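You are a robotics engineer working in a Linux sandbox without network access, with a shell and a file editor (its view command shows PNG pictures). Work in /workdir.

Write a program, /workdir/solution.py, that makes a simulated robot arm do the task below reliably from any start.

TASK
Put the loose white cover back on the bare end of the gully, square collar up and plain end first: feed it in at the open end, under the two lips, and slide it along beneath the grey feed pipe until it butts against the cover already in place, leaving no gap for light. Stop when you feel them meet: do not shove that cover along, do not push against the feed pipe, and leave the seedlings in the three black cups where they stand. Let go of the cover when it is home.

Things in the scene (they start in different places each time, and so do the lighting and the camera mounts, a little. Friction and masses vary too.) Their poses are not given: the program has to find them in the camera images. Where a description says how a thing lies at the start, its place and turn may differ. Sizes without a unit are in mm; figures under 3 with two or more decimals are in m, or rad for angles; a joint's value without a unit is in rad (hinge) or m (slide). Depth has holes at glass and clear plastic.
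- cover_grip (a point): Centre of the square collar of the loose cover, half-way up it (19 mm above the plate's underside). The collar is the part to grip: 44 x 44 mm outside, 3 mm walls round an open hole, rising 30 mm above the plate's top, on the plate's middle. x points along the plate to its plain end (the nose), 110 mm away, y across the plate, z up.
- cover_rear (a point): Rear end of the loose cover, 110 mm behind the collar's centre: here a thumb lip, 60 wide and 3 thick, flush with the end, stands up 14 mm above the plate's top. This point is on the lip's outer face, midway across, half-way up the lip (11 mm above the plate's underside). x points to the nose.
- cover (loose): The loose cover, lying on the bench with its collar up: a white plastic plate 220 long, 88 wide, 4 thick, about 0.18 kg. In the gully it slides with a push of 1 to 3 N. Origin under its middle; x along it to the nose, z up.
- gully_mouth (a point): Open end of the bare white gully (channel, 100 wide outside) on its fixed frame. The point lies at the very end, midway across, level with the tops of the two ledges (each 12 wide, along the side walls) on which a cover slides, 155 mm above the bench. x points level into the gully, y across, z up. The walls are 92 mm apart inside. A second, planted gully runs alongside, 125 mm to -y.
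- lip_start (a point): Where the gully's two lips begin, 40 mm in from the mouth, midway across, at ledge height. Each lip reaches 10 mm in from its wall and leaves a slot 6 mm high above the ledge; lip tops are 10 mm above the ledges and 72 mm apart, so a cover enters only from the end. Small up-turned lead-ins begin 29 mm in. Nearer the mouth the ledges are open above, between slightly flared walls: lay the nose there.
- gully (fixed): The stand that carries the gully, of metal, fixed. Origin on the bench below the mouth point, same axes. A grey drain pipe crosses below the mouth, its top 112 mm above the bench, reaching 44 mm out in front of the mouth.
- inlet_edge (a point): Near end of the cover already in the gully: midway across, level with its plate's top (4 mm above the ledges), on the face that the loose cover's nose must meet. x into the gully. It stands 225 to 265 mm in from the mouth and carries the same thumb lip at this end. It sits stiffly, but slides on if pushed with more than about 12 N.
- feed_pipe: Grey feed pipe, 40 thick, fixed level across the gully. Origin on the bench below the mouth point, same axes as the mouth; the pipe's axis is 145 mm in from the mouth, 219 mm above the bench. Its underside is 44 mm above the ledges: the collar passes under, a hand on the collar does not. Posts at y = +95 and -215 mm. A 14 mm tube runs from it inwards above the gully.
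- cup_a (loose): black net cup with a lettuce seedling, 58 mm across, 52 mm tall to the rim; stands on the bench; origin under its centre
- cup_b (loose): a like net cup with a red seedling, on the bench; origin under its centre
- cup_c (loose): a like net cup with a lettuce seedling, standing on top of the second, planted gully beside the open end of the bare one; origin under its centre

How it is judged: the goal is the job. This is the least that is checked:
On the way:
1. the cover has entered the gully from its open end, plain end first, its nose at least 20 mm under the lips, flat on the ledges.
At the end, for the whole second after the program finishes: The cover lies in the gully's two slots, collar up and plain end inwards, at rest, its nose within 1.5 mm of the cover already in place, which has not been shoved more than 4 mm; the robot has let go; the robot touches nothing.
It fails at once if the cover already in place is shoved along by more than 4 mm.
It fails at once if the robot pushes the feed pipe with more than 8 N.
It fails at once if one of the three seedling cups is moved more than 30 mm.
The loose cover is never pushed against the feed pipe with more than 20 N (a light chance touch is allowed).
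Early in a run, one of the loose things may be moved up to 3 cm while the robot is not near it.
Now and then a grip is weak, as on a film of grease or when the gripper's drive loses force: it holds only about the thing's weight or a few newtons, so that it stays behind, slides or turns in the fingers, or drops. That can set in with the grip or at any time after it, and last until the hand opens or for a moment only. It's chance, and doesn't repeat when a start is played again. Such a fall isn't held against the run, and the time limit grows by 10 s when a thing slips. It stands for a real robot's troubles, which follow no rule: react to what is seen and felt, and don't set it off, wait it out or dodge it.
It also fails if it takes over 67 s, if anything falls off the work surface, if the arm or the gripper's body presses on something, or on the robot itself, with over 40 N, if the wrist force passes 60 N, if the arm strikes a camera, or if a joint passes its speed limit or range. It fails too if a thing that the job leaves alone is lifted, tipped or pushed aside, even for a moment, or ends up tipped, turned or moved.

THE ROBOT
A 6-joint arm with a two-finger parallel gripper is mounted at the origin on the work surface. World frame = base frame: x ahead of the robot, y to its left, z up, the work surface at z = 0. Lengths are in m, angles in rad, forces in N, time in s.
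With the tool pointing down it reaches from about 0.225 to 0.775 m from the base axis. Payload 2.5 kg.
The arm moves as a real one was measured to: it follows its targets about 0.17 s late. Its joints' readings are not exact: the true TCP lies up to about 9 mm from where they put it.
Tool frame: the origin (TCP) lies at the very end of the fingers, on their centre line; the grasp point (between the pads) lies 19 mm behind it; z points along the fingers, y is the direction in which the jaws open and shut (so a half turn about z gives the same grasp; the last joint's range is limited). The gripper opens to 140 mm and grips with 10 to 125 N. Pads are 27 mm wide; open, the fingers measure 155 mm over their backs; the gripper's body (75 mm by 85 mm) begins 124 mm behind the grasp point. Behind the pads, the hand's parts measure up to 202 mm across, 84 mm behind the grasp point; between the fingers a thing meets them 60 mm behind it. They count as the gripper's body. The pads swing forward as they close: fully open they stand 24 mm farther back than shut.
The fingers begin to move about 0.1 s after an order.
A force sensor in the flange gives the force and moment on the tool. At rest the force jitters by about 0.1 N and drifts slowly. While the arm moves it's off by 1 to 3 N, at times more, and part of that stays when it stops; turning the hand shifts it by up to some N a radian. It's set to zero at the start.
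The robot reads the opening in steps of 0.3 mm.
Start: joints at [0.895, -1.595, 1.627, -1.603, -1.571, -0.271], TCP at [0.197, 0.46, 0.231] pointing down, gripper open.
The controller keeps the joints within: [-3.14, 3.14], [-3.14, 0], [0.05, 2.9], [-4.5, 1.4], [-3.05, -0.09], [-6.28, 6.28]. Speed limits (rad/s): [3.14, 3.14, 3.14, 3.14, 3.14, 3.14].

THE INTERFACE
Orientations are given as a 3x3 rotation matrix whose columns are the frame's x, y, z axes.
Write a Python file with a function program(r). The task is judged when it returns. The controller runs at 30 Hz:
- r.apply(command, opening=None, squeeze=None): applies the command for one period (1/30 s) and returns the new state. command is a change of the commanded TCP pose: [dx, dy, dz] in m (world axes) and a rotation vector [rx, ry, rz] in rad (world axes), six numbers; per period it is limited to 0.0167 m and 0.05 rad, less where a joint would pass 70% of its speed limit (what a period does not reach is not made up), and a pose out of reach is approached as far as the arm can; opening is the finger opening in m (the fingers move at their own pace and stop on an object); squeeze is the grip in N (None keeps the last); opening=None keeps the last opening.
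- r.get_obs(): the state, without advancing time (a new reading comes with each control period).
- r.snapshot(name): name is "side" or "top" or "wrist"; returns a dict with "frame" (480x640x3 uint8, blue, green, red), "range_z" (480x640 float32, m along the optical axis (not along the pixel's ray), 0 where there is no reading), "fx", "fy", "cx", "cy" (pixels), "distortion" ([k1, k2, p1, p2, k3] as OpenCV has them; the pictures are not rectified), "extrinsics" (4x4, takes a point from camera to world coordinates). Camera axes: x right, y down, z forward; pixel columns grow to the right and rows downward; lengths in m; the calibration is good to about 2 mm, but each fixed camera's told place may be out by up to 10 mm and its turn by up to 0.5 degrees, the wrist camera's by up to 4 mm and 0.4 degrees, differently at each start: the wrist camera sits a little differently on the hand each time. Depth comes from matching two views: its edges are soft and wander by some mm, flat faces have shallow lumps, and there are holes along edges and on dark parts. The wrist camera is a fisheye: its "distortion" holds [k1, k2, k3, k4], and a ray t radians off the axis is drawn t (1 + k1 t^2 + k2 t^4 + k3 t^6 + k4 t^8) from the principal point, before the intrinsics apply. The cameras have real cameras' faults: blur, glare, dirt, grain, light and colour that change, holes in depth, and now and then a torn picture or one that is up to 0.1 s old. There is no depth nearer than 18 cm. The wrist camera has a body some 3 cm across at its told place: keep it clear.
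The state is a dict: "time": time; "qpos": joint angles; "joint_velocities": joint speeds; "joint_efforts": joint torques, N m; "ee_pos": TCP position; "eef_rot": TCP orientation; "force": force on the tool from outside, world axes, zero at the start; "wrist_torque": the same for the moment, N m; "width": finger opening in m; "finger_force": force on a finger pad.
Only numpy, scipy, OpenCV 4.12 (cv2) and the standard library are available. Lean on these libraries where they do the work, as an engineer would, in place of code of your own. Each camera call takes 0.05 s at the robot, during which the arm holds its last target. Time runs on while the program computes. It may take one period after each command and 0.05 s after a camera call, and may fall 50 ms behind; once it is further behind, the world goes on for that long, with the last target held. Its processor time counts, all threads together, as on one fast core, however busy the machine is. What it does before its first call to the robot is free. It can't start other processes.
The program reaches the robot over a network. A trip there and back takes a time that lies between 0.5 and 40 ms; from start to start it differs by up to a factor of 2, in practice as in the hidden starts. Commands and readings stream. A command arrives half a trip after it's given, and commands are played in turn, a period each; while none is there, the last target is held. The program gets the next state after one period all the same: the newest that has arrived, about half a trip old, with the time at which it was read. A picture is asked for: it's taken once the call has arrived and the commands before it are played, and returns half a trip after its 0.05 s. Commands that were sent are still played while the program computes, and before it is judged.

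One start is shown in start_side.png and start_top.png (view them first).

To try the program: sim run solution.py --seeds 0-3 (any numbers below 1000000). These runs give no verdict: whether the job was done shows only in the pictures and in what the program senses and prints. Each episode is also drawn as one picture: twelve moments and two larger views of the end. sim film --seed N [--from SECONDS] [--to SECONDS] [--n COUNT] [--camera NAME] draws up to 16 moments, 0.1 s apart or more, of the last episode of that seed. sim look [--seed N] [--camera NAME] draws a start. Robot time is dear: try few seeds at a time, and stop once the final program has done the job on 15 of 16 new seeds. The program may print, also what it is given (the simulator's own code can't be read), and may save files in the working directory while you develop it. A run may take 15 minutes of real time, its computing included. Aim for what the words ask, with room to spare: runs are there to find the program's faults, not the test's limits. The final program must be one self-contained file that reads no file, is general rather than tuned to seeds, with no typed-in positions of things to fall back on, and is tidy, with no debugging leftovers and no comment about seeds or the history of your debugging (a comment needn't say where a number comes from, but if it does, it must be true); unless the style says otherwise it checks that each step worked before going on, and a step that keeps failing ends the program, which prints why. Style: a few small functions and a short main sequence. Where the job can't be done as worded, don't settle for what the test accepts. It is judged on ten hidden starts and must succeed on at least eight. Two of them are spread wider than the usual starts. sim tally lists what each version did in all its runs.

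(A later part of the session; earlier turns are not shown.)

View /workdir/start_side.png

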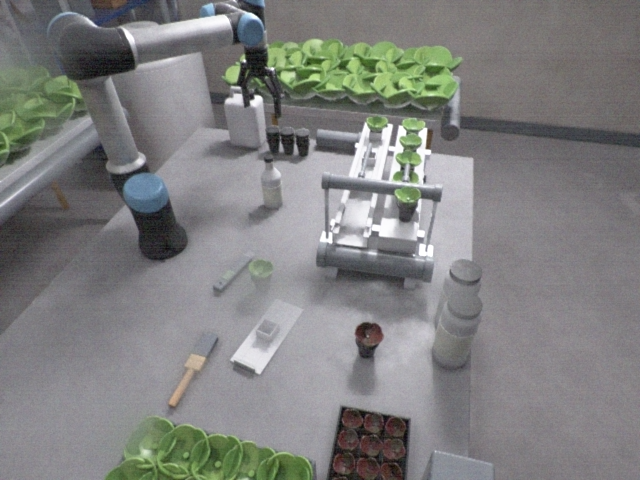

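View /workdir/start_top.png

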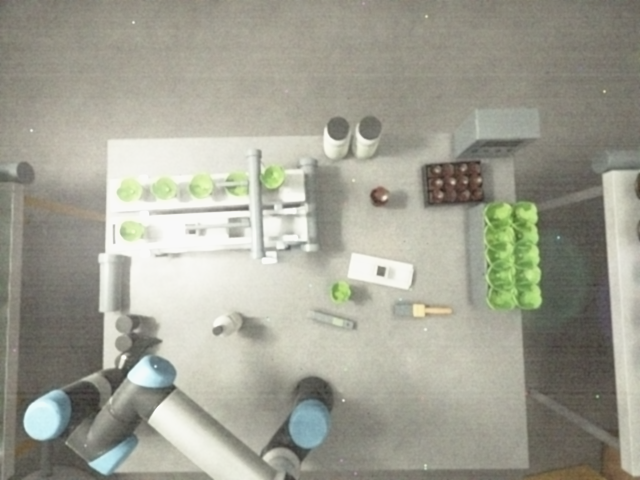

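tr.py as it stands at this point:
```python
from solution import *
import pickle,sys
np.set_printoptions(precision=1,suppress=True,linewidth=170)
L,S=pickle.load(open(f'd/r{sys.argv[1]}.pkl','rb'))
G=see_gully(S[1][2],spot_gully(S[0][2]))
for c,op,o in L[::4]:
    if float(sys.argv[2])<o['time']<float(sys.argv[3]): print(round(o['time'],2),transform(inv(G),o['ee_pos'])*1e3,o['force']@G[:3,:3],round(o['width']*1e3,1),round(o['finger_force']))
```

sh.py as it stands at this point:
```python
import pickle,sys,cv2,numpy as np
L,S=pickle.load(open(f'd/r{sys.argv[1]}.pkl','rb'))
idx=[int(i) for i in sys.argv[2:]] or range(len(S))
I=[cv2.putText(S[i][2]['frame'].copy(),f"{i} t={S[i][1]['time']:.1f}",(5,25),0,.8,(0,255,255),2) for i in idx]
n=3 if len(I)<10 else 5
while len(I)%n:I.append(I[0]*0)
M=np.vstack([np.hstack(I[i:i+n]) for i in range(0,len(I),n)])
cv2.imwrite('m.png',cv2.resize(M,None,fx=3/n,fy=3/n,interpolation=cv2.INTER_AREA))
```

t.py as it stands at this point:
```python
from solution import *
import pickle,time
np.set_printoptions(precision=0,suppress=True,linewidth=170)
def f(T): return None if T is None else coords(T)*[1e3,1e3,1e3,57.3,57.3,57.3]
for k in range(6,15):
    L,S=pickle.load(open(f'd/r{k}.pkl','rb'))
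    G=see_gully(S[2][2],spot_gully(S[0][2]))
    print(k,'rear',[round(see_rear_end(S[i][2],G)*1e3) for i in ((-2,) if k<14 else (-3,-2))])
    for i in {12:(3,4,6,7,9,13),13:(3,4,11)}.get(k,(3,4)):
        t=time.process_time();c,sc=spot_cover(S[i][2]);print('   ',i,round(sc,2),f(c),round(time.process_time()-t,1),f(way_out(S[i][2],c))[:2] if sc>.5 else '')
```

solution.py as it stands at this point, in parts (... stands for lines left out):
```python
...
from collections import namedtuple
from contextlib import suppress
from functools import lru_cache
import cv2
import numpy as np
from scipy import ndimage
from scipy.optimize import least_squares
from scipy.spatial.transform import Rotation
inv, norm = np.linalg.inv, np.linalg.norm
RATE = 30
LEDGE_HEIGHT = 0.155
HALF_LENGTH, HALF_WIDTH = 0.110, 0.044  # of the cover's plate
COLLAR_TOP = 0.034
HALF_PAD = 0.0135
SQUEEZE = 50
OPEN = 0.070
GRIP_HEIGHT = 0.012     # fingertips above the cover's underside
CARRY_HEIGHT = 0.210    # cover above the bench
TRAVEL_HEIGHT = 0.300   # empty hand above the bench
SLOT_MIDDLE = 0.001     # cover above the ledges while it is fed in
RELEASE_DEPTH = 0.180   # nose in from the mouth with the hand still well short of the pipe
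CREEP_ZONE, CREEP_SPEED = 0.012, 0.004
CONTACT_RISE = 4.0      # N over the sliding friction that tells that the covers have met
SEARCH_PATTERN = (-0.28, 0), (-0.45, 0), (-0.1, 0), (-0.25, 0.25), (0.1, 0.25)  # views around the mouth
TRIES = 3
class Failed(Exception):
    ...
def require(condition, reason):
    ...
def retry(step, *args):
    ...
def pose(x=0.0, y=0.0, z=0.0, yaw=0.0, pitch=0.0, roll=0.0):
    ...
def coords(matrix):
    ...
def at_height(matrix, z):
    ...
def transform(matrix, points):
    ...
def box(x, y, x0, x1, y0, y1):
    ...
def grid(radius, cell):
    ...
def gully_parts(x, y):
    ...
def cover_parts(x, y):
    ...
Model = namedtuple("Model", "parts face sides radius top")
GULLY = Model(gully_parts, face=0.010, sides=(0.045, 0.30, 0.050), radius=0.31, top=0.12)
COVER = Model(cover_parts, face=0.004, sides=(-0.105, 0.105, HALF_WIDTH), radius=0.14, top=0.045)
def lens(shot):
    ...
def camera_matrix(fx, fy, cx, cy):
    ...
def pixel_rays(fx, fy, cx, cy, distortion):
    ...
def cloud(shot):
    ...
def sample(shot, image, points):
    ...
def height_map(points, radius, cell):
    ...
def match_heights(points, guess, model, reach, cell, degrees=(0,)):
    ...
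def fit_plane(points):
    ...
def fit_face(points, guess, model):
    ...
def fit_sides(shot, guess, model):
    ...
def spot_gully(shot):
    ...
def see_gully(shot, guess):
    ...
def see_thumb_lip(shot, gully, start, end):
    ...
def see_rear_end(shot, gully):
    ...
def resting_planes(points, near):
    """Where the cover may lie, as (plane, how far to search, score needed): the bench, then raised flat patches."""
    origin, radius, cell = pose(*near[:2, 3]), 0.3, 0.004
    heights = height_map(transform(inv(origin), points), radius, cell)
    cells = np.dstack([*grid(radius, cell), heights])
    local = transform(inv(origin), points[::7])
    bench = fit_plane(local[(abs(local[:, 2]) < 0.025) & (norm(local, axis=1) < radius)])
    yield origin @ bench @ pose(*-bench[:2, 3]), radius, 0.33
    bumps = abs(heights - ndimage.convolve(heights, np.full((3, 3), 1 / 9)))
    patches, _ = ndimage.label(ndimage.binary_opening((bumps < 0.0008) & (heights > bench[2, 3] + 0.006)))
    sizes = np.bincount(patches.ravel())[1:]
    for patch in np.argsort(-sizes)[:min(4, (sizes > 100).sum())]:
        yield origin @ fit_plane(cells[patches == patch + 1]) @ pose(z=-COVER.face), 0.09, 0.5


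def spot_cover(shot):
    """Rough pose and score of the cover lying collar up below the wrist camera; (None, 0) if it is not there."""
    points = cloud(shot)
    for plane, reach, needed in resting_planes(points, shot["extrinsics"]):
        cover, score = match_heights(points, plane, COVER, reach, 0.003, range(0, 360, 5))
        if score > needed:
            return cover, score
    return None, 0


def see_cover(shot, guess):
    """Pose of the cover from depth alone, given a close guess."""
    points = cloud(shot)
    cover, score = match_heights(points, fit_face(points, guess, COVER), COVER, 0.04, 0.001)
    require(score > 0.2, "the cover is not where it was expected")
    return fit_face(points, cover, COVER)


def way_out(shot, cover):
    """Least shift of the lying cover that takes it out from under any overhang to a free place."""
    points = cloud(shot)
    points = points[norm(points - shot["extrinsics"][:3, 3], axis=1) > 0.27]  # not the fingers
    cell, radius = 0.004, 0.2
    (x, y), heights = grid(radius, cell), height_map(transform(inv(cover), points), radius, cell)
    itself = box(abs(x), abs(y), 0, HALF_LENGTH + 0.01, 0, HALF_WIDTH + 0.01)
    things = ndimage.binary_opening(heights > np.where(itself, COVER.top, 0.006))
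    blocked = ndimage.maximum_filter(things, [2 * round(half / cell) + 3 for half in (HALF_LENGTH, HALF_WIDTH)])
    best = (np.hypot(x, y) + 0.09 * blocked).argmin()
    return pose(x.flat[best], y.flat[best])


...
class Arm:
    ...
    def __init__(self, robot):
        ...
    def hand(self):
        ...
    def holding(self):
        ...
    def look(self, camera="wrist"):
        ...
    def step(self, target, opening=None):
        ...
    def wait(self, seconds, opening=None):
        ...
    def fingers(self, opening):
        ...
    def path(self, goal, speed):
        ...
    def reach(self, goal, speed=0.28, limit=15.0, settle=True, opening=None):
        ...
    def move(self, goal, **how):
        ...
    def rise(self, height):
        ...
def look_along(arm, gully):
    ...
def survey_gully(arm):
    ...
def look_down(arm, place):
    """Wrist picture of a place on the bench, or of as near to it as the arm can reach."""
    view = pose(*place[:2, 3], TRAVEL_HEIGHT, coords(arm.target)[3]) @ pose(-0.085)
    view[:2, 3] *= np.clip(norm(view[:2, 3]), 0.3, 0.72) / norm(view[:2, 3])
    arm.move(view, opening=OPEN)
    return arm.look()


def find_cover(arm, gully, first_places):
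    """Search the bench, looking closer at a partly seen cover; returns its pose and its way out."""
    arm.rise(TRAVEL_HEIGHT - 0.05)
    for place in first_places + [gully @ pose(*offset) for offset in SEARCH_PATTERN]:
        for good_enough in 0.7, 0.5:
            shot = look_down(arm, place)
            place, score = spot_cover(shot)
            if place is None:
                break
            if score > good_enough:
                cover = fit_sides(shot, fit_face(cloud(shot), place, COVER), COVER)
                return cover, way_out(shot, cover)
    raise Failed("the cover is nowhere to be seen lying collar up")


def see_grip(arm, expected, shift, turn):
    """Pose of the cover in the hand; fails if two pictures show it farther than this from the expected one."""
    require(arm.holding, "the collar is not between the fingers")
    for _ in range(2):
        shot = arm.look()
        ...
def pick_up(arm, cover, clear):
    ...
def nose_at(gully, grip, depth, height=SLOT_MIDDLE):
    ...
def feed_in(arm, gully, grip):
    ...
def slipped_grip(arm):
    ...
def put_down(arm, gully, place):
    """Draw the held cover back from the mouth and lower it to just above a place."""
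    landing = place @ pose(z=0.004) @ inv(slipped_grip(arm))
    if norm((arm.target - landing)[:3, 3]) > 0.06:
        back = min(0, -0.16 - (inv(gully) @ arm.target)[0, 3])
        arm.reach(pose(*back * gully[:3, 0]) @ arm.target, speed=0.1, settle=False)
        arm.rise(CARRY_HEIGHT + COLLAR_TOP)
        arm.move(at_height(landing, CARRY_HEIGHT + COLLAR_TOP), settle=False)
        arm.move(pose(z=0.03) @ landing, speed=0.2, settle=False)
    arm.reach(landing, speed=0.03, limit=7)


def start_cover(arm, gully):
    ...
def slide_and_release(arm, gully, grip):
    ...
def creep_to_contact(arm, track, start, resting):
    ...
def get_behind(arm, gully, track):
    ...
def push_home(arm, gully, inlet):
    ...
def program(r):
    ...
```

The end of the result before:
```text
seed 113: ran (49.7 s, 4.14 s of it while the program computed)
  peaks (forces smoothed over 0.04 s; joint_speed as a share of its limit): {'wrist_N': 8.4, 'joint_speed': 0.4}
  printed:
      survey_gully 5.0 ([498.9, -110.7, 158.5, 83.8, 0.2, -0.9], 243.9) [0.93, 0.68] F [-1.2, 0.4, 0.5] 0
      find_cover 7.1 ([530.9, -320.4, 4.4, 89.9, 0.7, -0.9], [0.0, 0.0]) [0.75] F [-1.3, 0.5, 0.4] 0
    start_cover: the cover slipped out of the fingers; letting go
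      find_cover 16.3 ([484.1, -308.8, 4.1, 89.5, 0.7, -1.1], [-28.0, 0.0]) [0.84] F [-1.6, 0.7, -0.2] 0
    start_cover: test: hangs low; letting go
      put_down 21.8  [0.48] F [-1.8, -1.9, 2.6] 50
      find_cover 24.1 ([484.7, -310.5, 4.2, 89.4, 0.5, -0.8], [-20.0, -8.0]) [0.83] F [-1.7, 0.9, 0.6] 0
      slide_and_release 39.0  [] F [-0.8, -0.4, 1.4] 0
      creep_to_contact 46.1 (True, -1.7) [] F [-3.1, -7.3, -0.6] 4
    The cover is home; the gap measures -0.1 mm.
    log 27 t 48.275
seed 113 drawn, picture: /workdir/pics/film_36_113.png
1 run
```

```bash
cd /workdir; python3 tr.py 27 12.3 14.4; sed -i "s/if _n\[0\]==3:/if GRIP_HEIGHT>0.02 and arm.hand[2,3]>0.2:/" fd.py; sim run fd.py --seeds 113 | grep -v "see_grip [0-9]"
```

```text
12.39 [-203.5  -48.6 -119.6] [-0.2  1.6 -1.2] 41.0 50
12.53 [-203.5  -48.6 -119.2] [ 0.2  1.5 -1.6] 41.0 50
12.79 [-203.4  -48.5 -119. ] [ 0.4  1.5 -1.7] 41.0 50
12.93 [-203.3  -48.4 -114.2] [ 0.1  2.6 -2.9] 41.0 50
13.06 [-203.5  -48.8  -96.7] [ 0.8  1.3 -3.4] 41.0 50
13.19 [-203.8  -49.7  -66.4] [ 0.9  2.  -2.6] 41.0 50
13.32 [-204.2  -50.8  -28.2] [-0.2  3.4 -0.7] 41.0 50
13.46 [-204.5  -51.7   11.1] [-0.2  0.3 -1.7] 41.0 50
13.59 [-204.5  -52.2   44.1] [1.  2.4 0.1] 41.0 50
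13.72 [-204.4  -52.3   64.7] [0.4 1.7 0.3] 41.0 50
13.86 [-203.1  -50.7   71.9] [-0.7  0.3 -0.8] 42.7 24
13.99 [-194.7  -40.1   74.5] [-0.6  0.2 -1.1] 39.3 0
14.12 [-180.3  -22.3   77.2] [0.9 2.5 0.5] 0.0 0
14.26 [-173.2  -13.6   78.3] [0.2 1.6 1.6] 0.0 0
14.39 [-171.5  -11.3   78.3] [-0.   0.9  0.5] 0.0 0
seed 113: ran (41.81 s, 9.88 s of it while the program computed)
  peaks (forces smoothed over 0.04 s; joint_speed as a share of its limit): {'wrist_N': 41.2, 'joint_speed': 0.4}
  printed:
      survey_gully 5.0 ([499.0, -110.7, 158.7, 83.8, 0.3, -0.8], 243.9) [0.93, 0.69] F [-0.6, 0.5, 0.4] 0
      find_cover 7.1 ([530.8, -320.5, 4.3, 89.9, 0.7, -0.6], [0.0, 0.0]) [0.8] F [-1.3, 0.9, 0.1] 0
      see_grip FAILED 14.4 [0.33, 0.32]
    start_cover: the cover has slipped in the fingers; letting go
      put_down 17.6  [0.32] F [-1.8, 0.5, -0.6] 52
      find_cover FAILED 38.6 [0.37, 0.4, 0.36, 0.37, 0.26, 0.35, 0.38, 0.37, 0.34, 0.39, 0.26, 0.35, 0.36, 0.04, 0.34]
    Stopped: the cover is nowhere to be seen lying collar up.
    log 28 t 40.4167
seed 113 drawn, picture: /workdir/pics/film_37_113.png
1 run
```

```bash
cd /workdir; python3 tr.py 28 13.5 18.6; python3 sh.py 28 6 7 9 10 11 12; sim film --seed 113 --from 14 --to 19 --n 16 --camera wrist
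```

View /workdir/m.png

View /workdir/pics/part_3_113.png

```text
13.53 [-205.5  -51.9   64.8] [0.5 2.1 0.3] 41.0 50
13.67 [-204.2  -50.2   72. ] [-0.4  0.2 -1.3] 41.0 50
13.8 [-195.7  -39.7   74.7] [-0.   0.6 -2.5] 41.0 50
13.93 [-180.6  -21.2   77.4] [ 0.4  0.3 -2. ] 41.0 50
14.07 [-167.5   -5.1   79.4] [ 2.   2.  -1.8] 41.0 50
14.2 [-162.4    1.2   80. ] [ 0.2  1.6 -0.5] 41.0 50
14.33 [-161.2    2.8   80. ] [ 0.4  1.1 -0.4] 43.4 13
14.69 [-160.8    3.2   79.9] [-0.3  1.  -1.4] 39.7 53
14.82 [-160.8    3.3   80. ] [-0.1  0.3 -1.5] 39.7 53
14.96 [-160.9    3.2   82.3] [ 0.4  1.2 -1. ] 39.7 53
15.09 [-163.2    0.2   83.7] [ 1.3  2.  -1.2] 39.7 53
15.22 [-173.9  -12.9   84.1] [ 0.3  1.7 -1.9] 39.7 53
15.36 [-189.6  -32.1   83.8] [ 0.9  0.3 -2.5] 39.7 53
15.49 [-200.9  -45.9   83.1] [-1.2  0.9 -1.6] 39.7 53
15.62 [-204.6  -50.5   80.1] [0.4 1.3 0.1] 39.7 53
15.76 [-205.6  -51.5   65.6] [-0.7  2.4 -0.8] 39.7 53
15.89 [-205.8  -51.5   37.6] [1.  0.4 1.1] 39.7 53
16.02 [-205.9  -51.1    1. ] [0.2 2.  1.7] 39.7 53
16.16 [-205.7  -50.3  -36.6] [ 1.2  1.4 -1.3] 39.7 53
16.29 [-205.3  -49.5  -67.2] [ 0.3  1.6 -2.7] 39.7 53
16.43 [-205.5  -49.1  -83.9] [-2.3  1.4  2.1] 39.7 50
16.56 [-205.4  -49.   -89.5] [-1.6  1.4  1.7] 39.3 49
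16.69 [-205.4  -48.9  -92.6] [-1.3  1.4  2. ] 39.3 49
16.82 [-205.5  -49.1  -96.3] [ 1.4  5.3 22.8] 39.3 51
16.96 [-206.5  -49.9  -97.3] [ 2.4 10.1 41.8] 39.3 56
17.09 [-206.2  -49.4  -96.4] [-3.3  2.9  9.3] 39.3 53
17.23 [-205.2  -48.8  -94.5] [-0.1  2.3 -0.4] 39.3 51
17.36 [-205.1  -48.9  -92.6] [ 0.3  1.9 -0.1] 39.3 52
17.49 [-205.1  -48.9  -92.1] [ 0.3  1.9 -0.5] 39.3 52
17.62 [-205.1  -48.9  -92. ] [ 0.1  2.1 -0.7] 39.3 52
17.76 [-205.1  -48.9  -92. ] [ 0.1  1.6 -0. ] 59.3 0
17.89 [-205.1  -48.9  -92. ] [ 0.4  1.4 -0.4] 69.8 0
18.02 [-205.1  -48.9  -92. ] [ 0.2  1.9 -0.4] 69.8 0
18.16 [-205.   -48.7  -90.1] [ 1.2  1.3 -1.5] 69.8 0
18.29 [-205.   -49.   -74.6] [ 0.6  1.9 -0.5] 69.8 0
18.43 [-205.5  -50.1  -40.7] [ 1.2  2.8 -0.7] 69.8 0
18.56 [-206.1  -51.4    4.1] [-1.   1.5 -0.3] 69.8 0
picture: /workdir/pics/part_3_113.png
```

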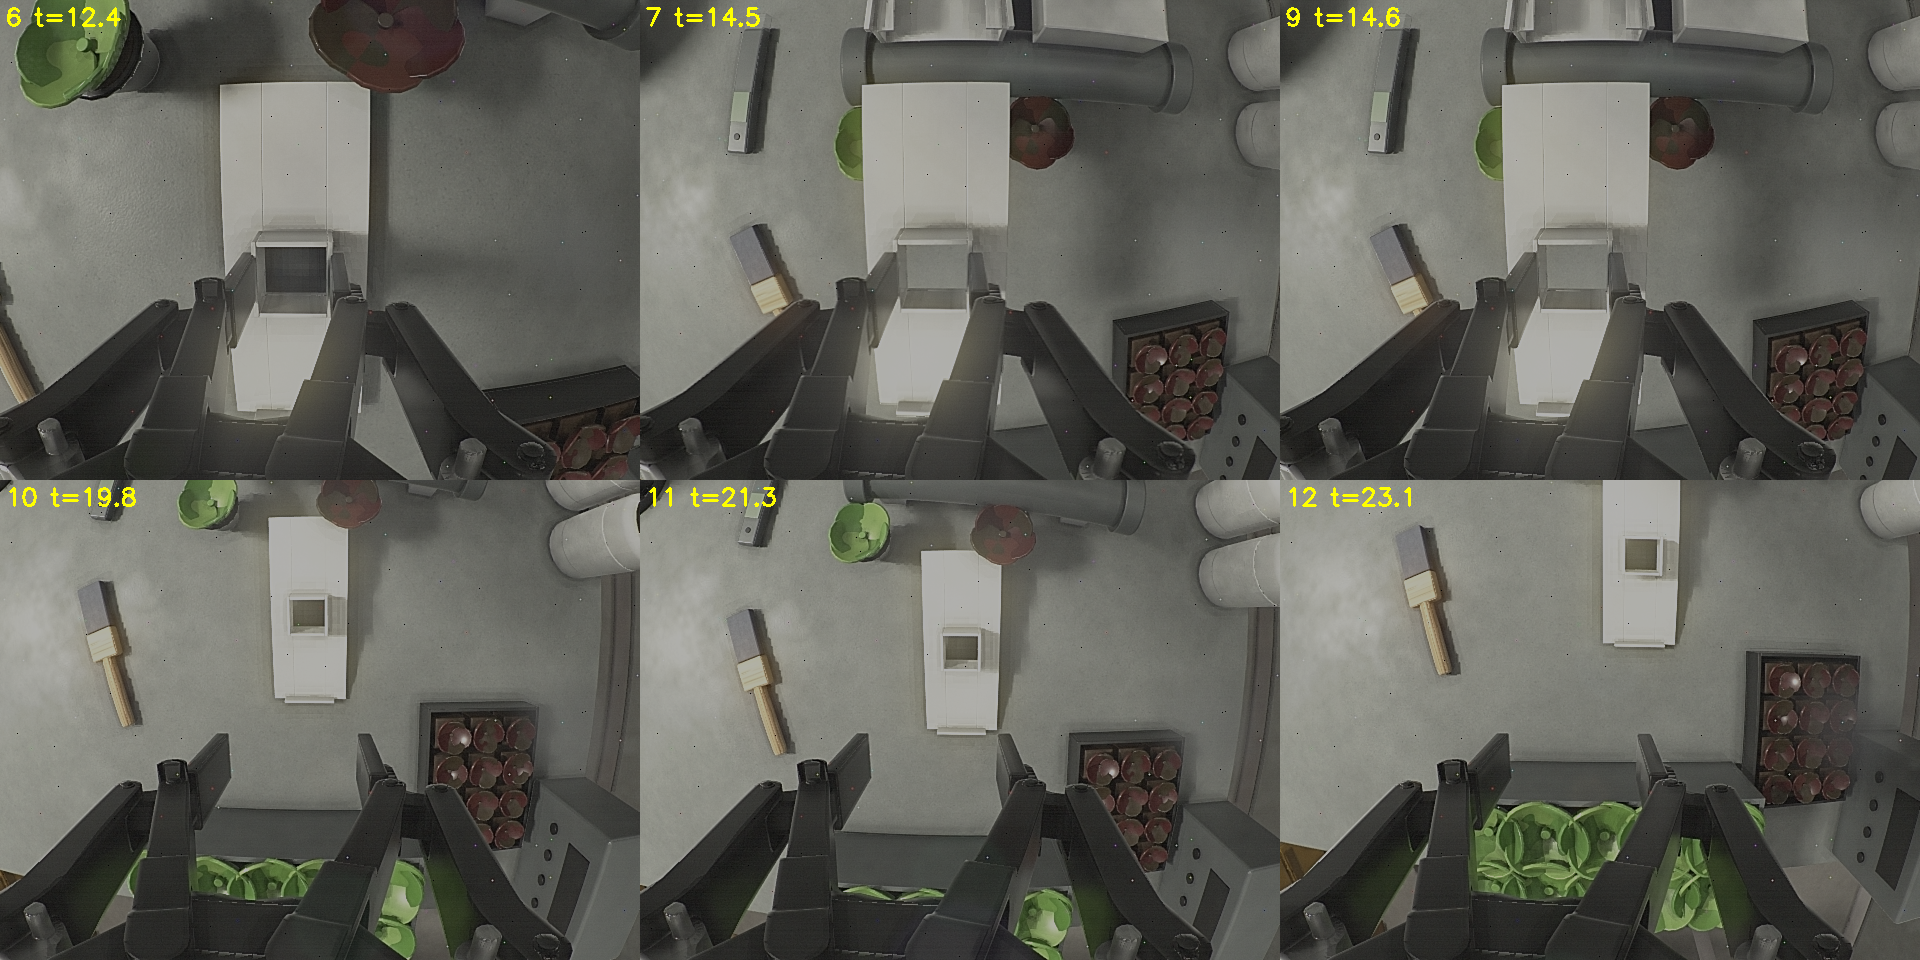

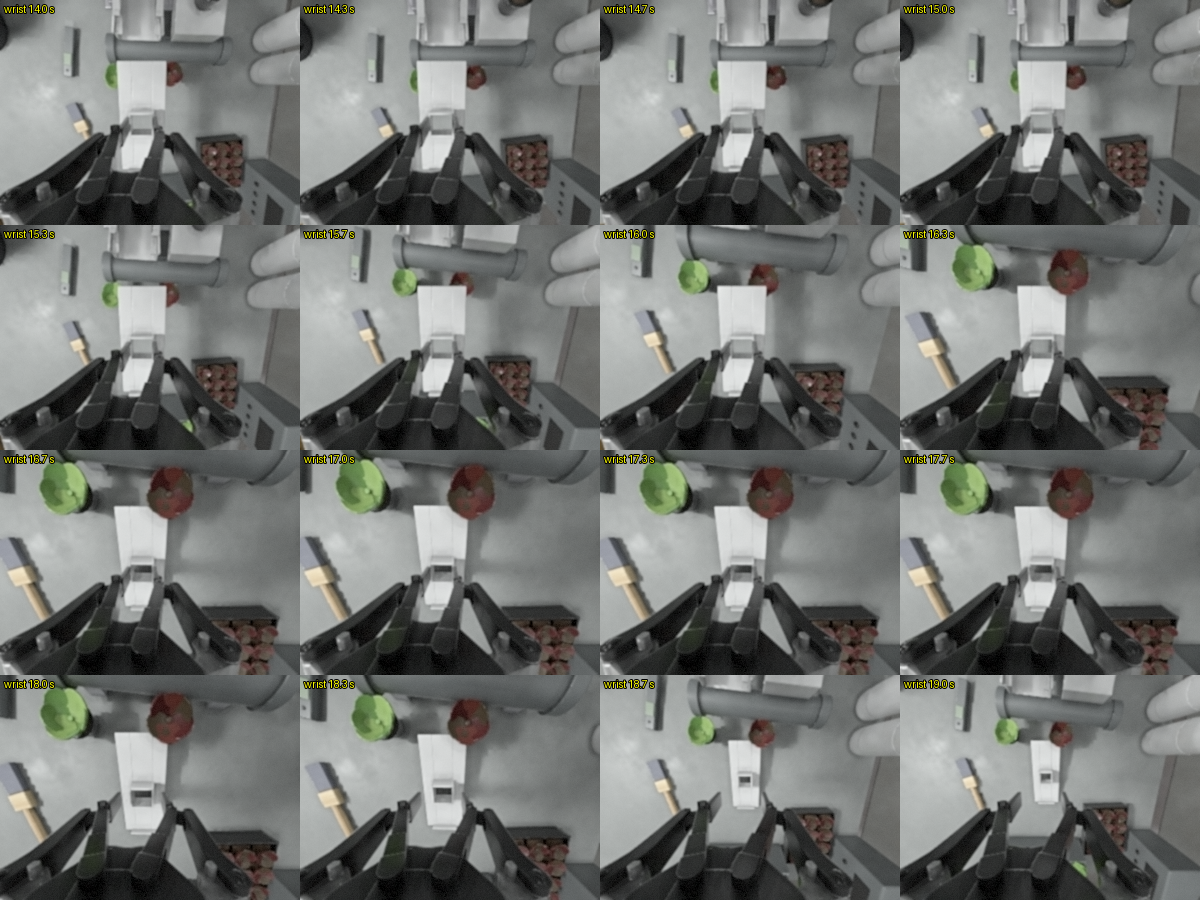

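```bash
cd /workdir; python3 - <<'E'
import re
s=open('solution.py').read()
def cut(name,new=''):
    global s
    m=re.search(rf'^def {name}\(.*?\n\n\n',s,re.S|re.M); assert m,name
    s=s[:m.start()]+new.strip('\n')+'\n\n\n'+s[m.end():]
def rep(a,b):
    global s
    assert s.count(a)==1,a
    s=s.replace(a,b)
cut('spot_cover','''
def spot_cover(shot):
    """Rough pose and score of the cover lying collar up below the wrist camera.

    Without a sure match, the best one on the bench is returned: it may be a partly seen cover.
    """
    points, matches = cloud(shot), []
    for plane, reach in resting_planes(points, shot["extrinsics"]):
        cover, score = match_heights(points, plane, COVER, reach, 0.003, range(0, 360, 5))
        if score > SURE_MATCH:
            return cover, score
        matches.append((cover, score))
    return matches[0]
''')
rep("(plane, how far to search, score needed)","(plane, how far to search it)")
rep("radius, 0.33\n","radius\n");rep("0.09, 0.5\n","0.09\n")
cut('find_cover','''
def find_cover(arm, gully, first_places):
    """Search the bench, then view the cover and its neighbours squarely; returns its pose and its way out."""
    arm.rise(TRAVEL_HEIGHT - 0.05)
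    for place in first_places + [gully @ pose(*offset) for offset in SEARCH_PATTERN]:
        cover, score = spot_cover(look_down(arm, place))
        if score < FAINT_MATCH:
            continue
        shot = look_down(arm, cover)
        cover, score = spot_cover(shot)
        if score > SURE_MATCH:
            cover = fit_sides(shot, fit_face(cloud(shot), cover, COVER), COVER)
            return cover, way_out(shot, cover)
    raise Failed("the cover is nowhere to be seen lying collar up")
''')
rep("TRIES = 3","FAINT_MATCH, SURE_MATCH = 0.33, 0.55\nTRIES = 3")
rep("round(half / cell) + 3","round(half / cell) + 5")
rep("HALF_LENGTH + 0.01, 0, HALF_WIDTH + 0.01)","HALF_LENGTH + 0.012, 0, HALF_WIDTH + 0.012)")
rep("arm.reach(landing, speed=0.03, limit=7)","arm.reach(landing, speed=0.02, limit=5)")
open('solution.py','w').write(s)
E
cat > t.py <<'E'
from solution import *
import pickle
np.set_printoptions(precision=0,suppress=True,linewidth=170)
def f(T): return coords(T)*[1e3,1e3,1e3,57.3,57.3,57.3]
for k,I in ((28,(10,11,12)),(26,(4,)),(13,(11,)),(6,(4,)),(10,(4,)),(9,(4,)),(21,(3,))):
    L,S=pickle.load(open(f'd/r{k}.pkl','rb'))
    for i in I:
        s=S[i][2];c,sc=spot_cover(s)
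        if sc>.55:c=fit_sides(s,fit_face(cloud(s),c,COVER),COVER)
        print(k,i,round(sc,2),f(c),f(way_out(s,c))[:2])
for k in [*range(4,12),*range(19,29)]:
    L,S=pickle.load(open(f'd/r{k}.pkl','rb'))
    print(k,[(round(o['time'],2),round(o['finger_force'])) for c,op,o in L if .039<o['width']<.0445 and o['finger_force']<30][:14])
E
python3 t.py
```

```text
28 10 0.88 [ 533. -314.   32.   90.  -13.   -2.] [0. 0.]
28 11 0.86 [ 533. -316.   31.   90.  -13.   -2.] [0. 0.]
28 12 0.77 [ 532. -315.   31.   90.  -13.   -2.] [0. 0.]
26 4 0.93 [ 503. -115.    5. -120.   -0.    0.] [-4. 64.]
13 11 0.81 [586. -65.  68.  84. -35.  -0.] [0. 0.]
6 4 0.95 [ 427. -230.    3.   45.    0.   -1.] [  0. -16.]
10 4 0.82 [ 541. -213.    7.   19.   -0.   -1.] [-12.   4.]
9 4 0.91 [ 621. -199.    7.  -37.   -1.   -0.] [ 0. -4.]
21 3 0.88 [ 561. -291.    6.  -35.   -1.   -0.] [ 0. -8.]
4 [(25.12, 0)]
5 [(27.12, 0)]
6 [(24.12, 0)]
7 [(26.18, 0)]
8 [(24.96, 0)]
9 [(26.51, 0)]
10 [(25.24, 0)]
11 [(23.39, 0)]
19 [(24.23, 0)]
20 [(27.71, 0)]
21 [(26.76, 0)]
22 [(28.98, 0)]
23 [(23.32, 0)]
24 [(28.89, 0)]
25 [(25.76, 0)]
26 [(29.6, 0)]
27 [(13.86, 24), (13.89, 15), (13.93, 13), (13.96, 12), (13.99, 0), (28.73, 12), (28.77, 12), (28.8, 12), (28.83, 12), (28.87, 12), (28.9, 11), (28.93, 11), (28.97, 11), (29.0, 11)]
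28 [(14.33, 13), (14.37, 11), (17.69, 2)]
```

```bash
cd /workdir; python3 - <<'E'
s=open('solution.py').read()
a=s.index("    blocked = ndimage.max");b=s.index("    return pose(x.flat[best]")
s=s[:a]+'''    blocked = ndimage.maximum_filter(things, [2 * round(half / cell) + 3 for half in (HALF_LENGTH, HALF_WIDTH)])
    tight = ndimage.maximum_filter(blocked, 3)
    best = (np.hypot(x, y) + 0.09 * blocked + 0.012 * tight).argmin()
'''+s[b:]
open('solution.py','w').write(s)
E
(cat solution.py wrap.py; tail -6 fd.py) > fe.py; sim run fe.py --seeds 113 | grep -v "see_grip [0-9]"
```

```text
seed 113: ran (49.27 s, 4.38 s of it while the program computed)
  peaks (forces smoothed over 0.04 s; joint_speed as a share of its limit): {'wrist_N': 7.93, 'joint_speed': 0.4}
  printed:
      survey_gully 5.1 ([499.0, -110.7, 158.9, 83.8, 0.5, -0.8], 243.8) [0.93, 0.68] F [-0.9, 0.1, 0.4] 0
      find_cover 8.9 ([531.9, -321.2, 4.5, 89.9, 0.7, -0.9], [-28.0, 0.0]) [0.81, 0.86] F [-1.5, 0.1, -0.1] 0
    start_cover: test: hangs low; letting go
      put_down 20.2  [0.32] F [-1.8, 0.4, -0.7] 43
      find_cover 23.8 ([534.0, -350.6, 4.7, 89.9, 0.6, -0.9], [0.0, 0.0]) [0.83, 0.88] F [-1.6, 0.6, -0.0] 0
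      slide_and_release 38.6  [] F [-0.3, 0.7, 0.6] 0
      creep_to_contact 45.8 (True, -1.9) [] F [-2.3, -6.6, -0.9] 3
    The cover is home; the gap measures -1.4 mm.
    log 29 t 47.875
seed 113 drawn, picture: /workdir/pics/film_38_113.png
1 run
```

```bash
cd /workdir; md5sum solution.py; sim run solution.py --seeds 200-207 | grep -v printed
```

```text
161c7f19923d9da72bfd0c47845bb8a9  solution.py
seed 200: ran (40.22 s, 2.05 s of it while the program computed)
  peaks (forces smoothed over 0.04 s; joint_speed as a share of its limit): {'wrist_N': 7.69, 'joint_speed': 0.47}
    The cover is home; the gap measures -0.5 mm.
seed 201: ran (35.04 s, 1.98 s of it while the program computed)
  peaks (forces smoothed over 0.04 s; joint_speed as a share of its limit): {'wrist_N': 7.61, 'joint_speed': 0.48}
    The cover is home; the gap measures -0.4 mm.
seed 202: ran (41.61 s, 2.0 s of it while the program computed)
  peaks (forces smoothed over 0.04 s; joint_speed as a share of its limit): {'wrist_N': 7.99, 'joint_speed': 0.46}
    The cover is home; the gap measures -0.8 mm.
seed 203: ran (36.45 s, 1.91 s of it while the program computed)
  peaks (forces smoothed over 0.04 s; joint_speed as a share of its limit): {'wrist_N': 6.58, 'joint_speed': 0.47}
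    The cover is home; the gap measures -0.5 mm.
seed 204: ran (38.63 s, 1.92 s of it while the program computed)
  peaks (forces smoothed over 0.04 s; joint_speed as a share of its limit): {'wrist_N': 8.7, 'joint_speed': 0.49}
    The cover is home; the gap measures 0.1 mm.
seed 205: ran (34.23 s, 2.02 s of it while the program computed)
  peaks (forces smoothed over 0.04 s; joint_speed as a share of its limit): {'wrist_N': 8.24, 'joint_speed': 0.44}
    The cover is home; the gap measures -2.3 mm.
seed 206: ran (41.01 s, 2.02 s of it while the program computed)
  peaks (forces smoothed over 0.04 s; joint_speed as a share of its limit): {'wrist_N': 8.26, 'joint_speed': 0.47}
    The cover is home; the gap measures -1.6 mm.
seed 207: ran (34.63 s, 2.07 s of it while the program computed)
  peaks (forces smoothed over 0.04 s; joint_speed as a share of its limit): {'wrist_N': 9.2, 'joint_speed': 0.49}
    The cover is home; the gap measures -0.3 mm.
seed 200 drawn, picture: /workdir/pics/film_46_200.png
seed 201 drawn, picture: /workdir/pics/film_46_201.png
seed 202 drawn, picture: /workdir/pics/film_46_202.png
seed 203 drawn, picture: /workdir/pics/film_46_203.png
seed 204 drawn, picture: /workdir/pics/film_46_204.png
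seed 205 drawn, picture: /workdir/pics/film_46_205.png
seed 206 drawn, picture: /workdir/pics/film_46_206.png
seed 207 drawn, picture: /workdir/pics/film_46_207.png
8 run
```

```bash
cd /workdir; sim run solution.py --seeds 208-215 | grep -v printed; python3 - <<'E'
import cv2,glob,numpy as np
A=[];B=[]
for s in range(200,216):
    I=cv2.imread(glob.glob(f'pics/film_*_{s}.png')[0])
    A.append(cv2.putText(I[690:1030,130:600].copy(),str(s),(5,25),0,.8,(0,0,255),2))
    B.append(cv2.resize(np.hstack([I[50:225,60:240],I[500:675,960:1140]]),None,fx=1.35,fy=1.35))
for n,L in(('m.png',A),('m2.png',B)): cv2.imwrite(n,np.vstack([np.hstack(L[i:i+4]) for i in range(0,16,4)]))
E
sim tally | tail -25
```

View /workdir/m.png

View /workdir/m2.png

```text
seed 208: ran (37.8 s, 2.15 s of it while the program computed)
  peaks (forces smoothed over 0.04 s; joint_speed as a share of its limit): {'wrist_N': 8.2, 'joint_speed': 0.5}
    The cover is home; the gap measures -1.0 mm.
seed 209: ran (37.63 s, 2.21 s of it while the program computed)
  peaks (forces smoothed over 0.04 s; joint_speed as a share of its limit): {'wrist_N': 8.63, 'joint_speed': 0.47}
    The cover is home; the gap measures 0.4 mm.
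seed 210: ran (36.68 s, 2.12 s of it while the program computed)
  peaks (forces smoothed over 0.04 s; joint_speed as a share of its limit): {'wrist_N': 9.59, 'joint_speed': 0.52}
    The cover is home; the gap measures -0.9 mm.
seed 211: ran (37.69 s, 1.95 s of it while the program computed)
  peaks (forces smoothed over 0.04 s; joint_speed as a share of its limit): {'wrist_N': 8.34, 'joint_speed': 0.48}
    The cover is home; the gap measures -1.5 mm.
seed 212: ran (37.84 s, 1.94 s of it while the program computed)
  peaks (forces smoothed over 0.04 s; joint_speed as a share of its limit): {'wrist_N': 8.73, 'joint_speed': 0.48}
    The cover is home; the gap measures -1.8 mm.
seed 213: ran (35.01 s, 1.91 s of it while the program computed)
  peaks (forces smoothed over 0.04 s; joint_speed as a share of its limit): {'wrist_N': 7.57, 'joint_speed': 0.47}
    The cover is home; the gap measures -0.6 mm.
seed 214: ran (34.24 s, 1.85 s of it while the program computed)
  peaks (forces smoothed over 0.04 s; joint_speed as a share of its limit): {'wrist_N': 6.92, 'joint_speed': 0.46}
    The cover is home; the gap measures 0.5 mm.
seed 215: ran (35.28 s, 1.96 s of it while the program computed)
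  peaks (forces smoothed over 0.04 s; joint_speed as a share of its limit): {'wrist_N': 8.58, 'joint_speed': 0.48}
    The cover is home; the gap measures -1.0 mm.
seed 208 drawn, picture: /workdir/pics/film_54_208.png
seed 209 drawn, picture: /workdir/pics/film_54_209.png
seed 210 drawn, picture: /workdir/pics/film_54_210.png
seed 211 drawn, picture: /workdir/pics/film_54_211.png
seed 212 drawn, picture: /workdir/pics/film_54_212.png
seed 213 drawn, picture: /workdir/pics/film_54_213.png
seed 214 drawn, picture: /workdir/pics/film_54_214.png
seed 215 drawn, picture: /workdir/pics/film_54_215.png
8 run
versions 1-5: 13 runs
version 6, fb.py: 1 runs, on seeds 12; peak wrist force 8 N, highest fall 46 mm, largest shift of a thing to be left alone 0 mm
version 7, fc.py: 1 runs, on seeds 13; peak wrist force 13 N, highest fall 0 mm, largest shift of a thing to be left alone 0 mm
version 8, fc.py: 1 runs, on seeds 11; peak wrist force 13 N, highest fall 0 mm, largest shift of a thing to be left alone 0 mm
version 9, fd.py: 1 runs, on seeds 3; peak wrist force 28 N, highest fall 0 mm, largest shift of a thing to be left alone 0 mm
version 10, fc.py: 1 runs, on seeds 11; peak wrist force 9 N, highest fall 0 mm, largest shift of a thing to be left alone 0 mm
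version 11, fe.py: 1 runs, on seeds 3; peak wrist force 8 N, highest fall 0 mm, largest shift of a thing to be left alone 0 mm
version 12, dev.py: 8 runs, on seeds 100-107; peak wrist force 10 N, highest fall 0 mm, largest shift of a thing to be left alone 0 mm
version 13, solution.py: 8 runs, on seeds 108-115; peak wrist force 47 N, highest fall 3 mm, largest shift of a thing to be left alone 1 mm
version 14, fd.py: 1 runs, on seeds 113; peak wrist force 8 N, highest fall 118 mm, largest shift of a thing to be left alone 4 mm
version 15, fd.py: 1 runs, on seeds 113; peak wrist force 41 N, highest fall 1 mm, largest shift of a thing to be left alone 4 mm
version 16, fe.py: 1 runs, on seeds 113; peak wrist force 8 N, highest fall 1 mm, largest shift of a thing to be left alone 0 mm
version 17, solution.py as it stands: 16 runs, on seeds 200-215; peak wrist force 10 N, highest fall 0 mm, largest shift of a thing to be left alone 0 mm
```

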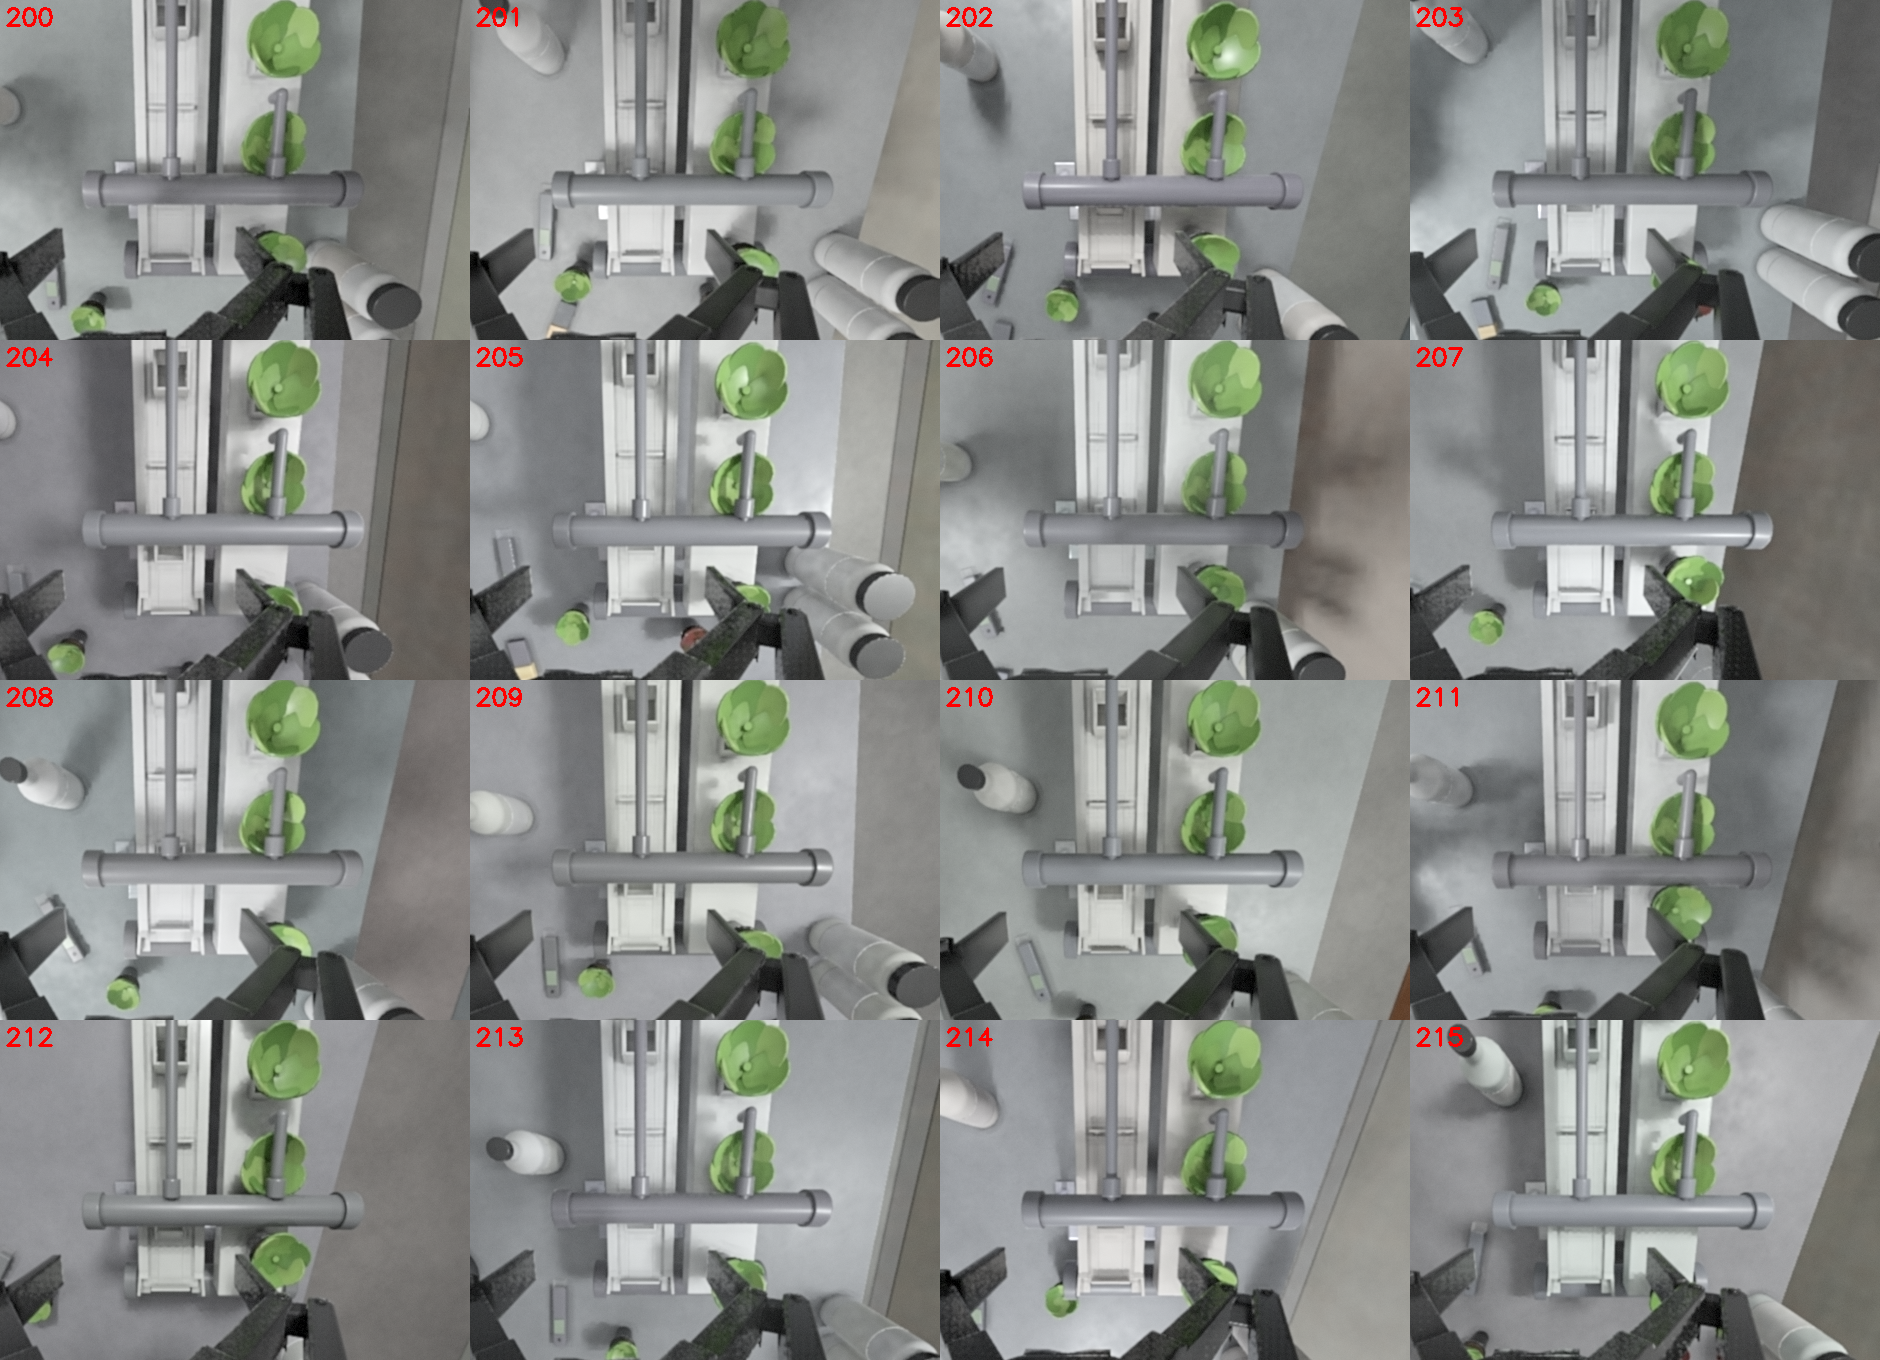

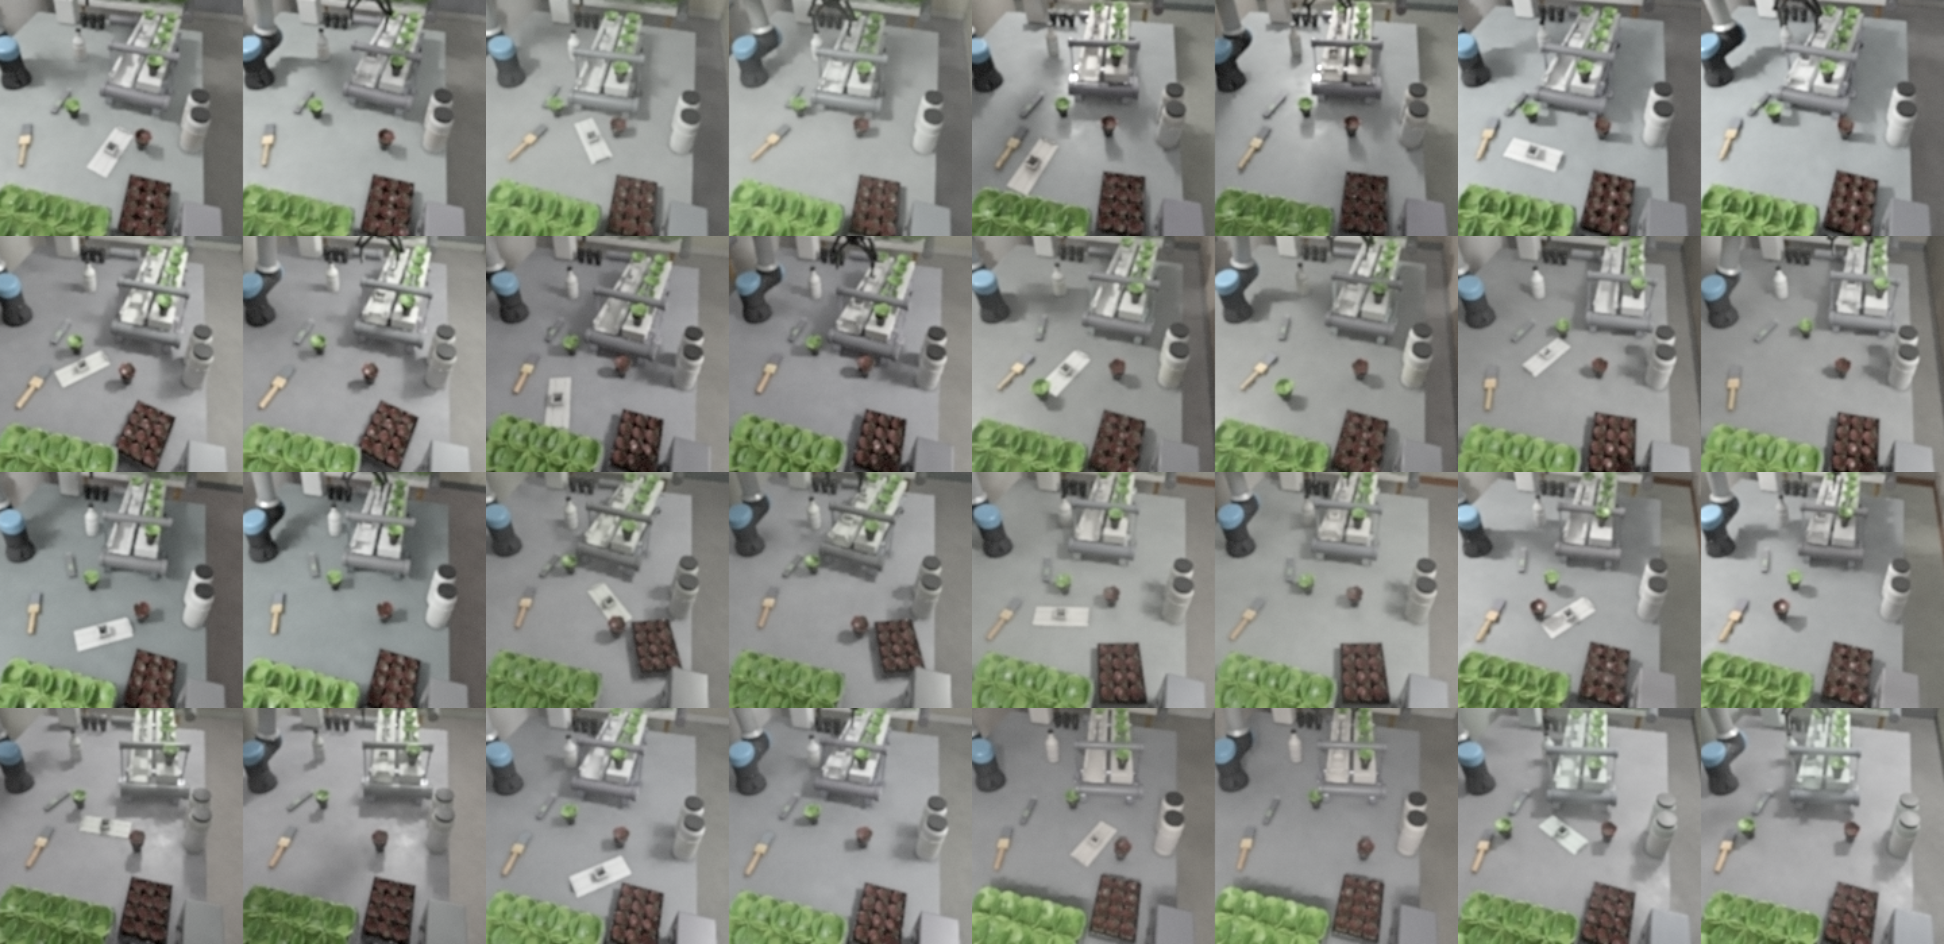

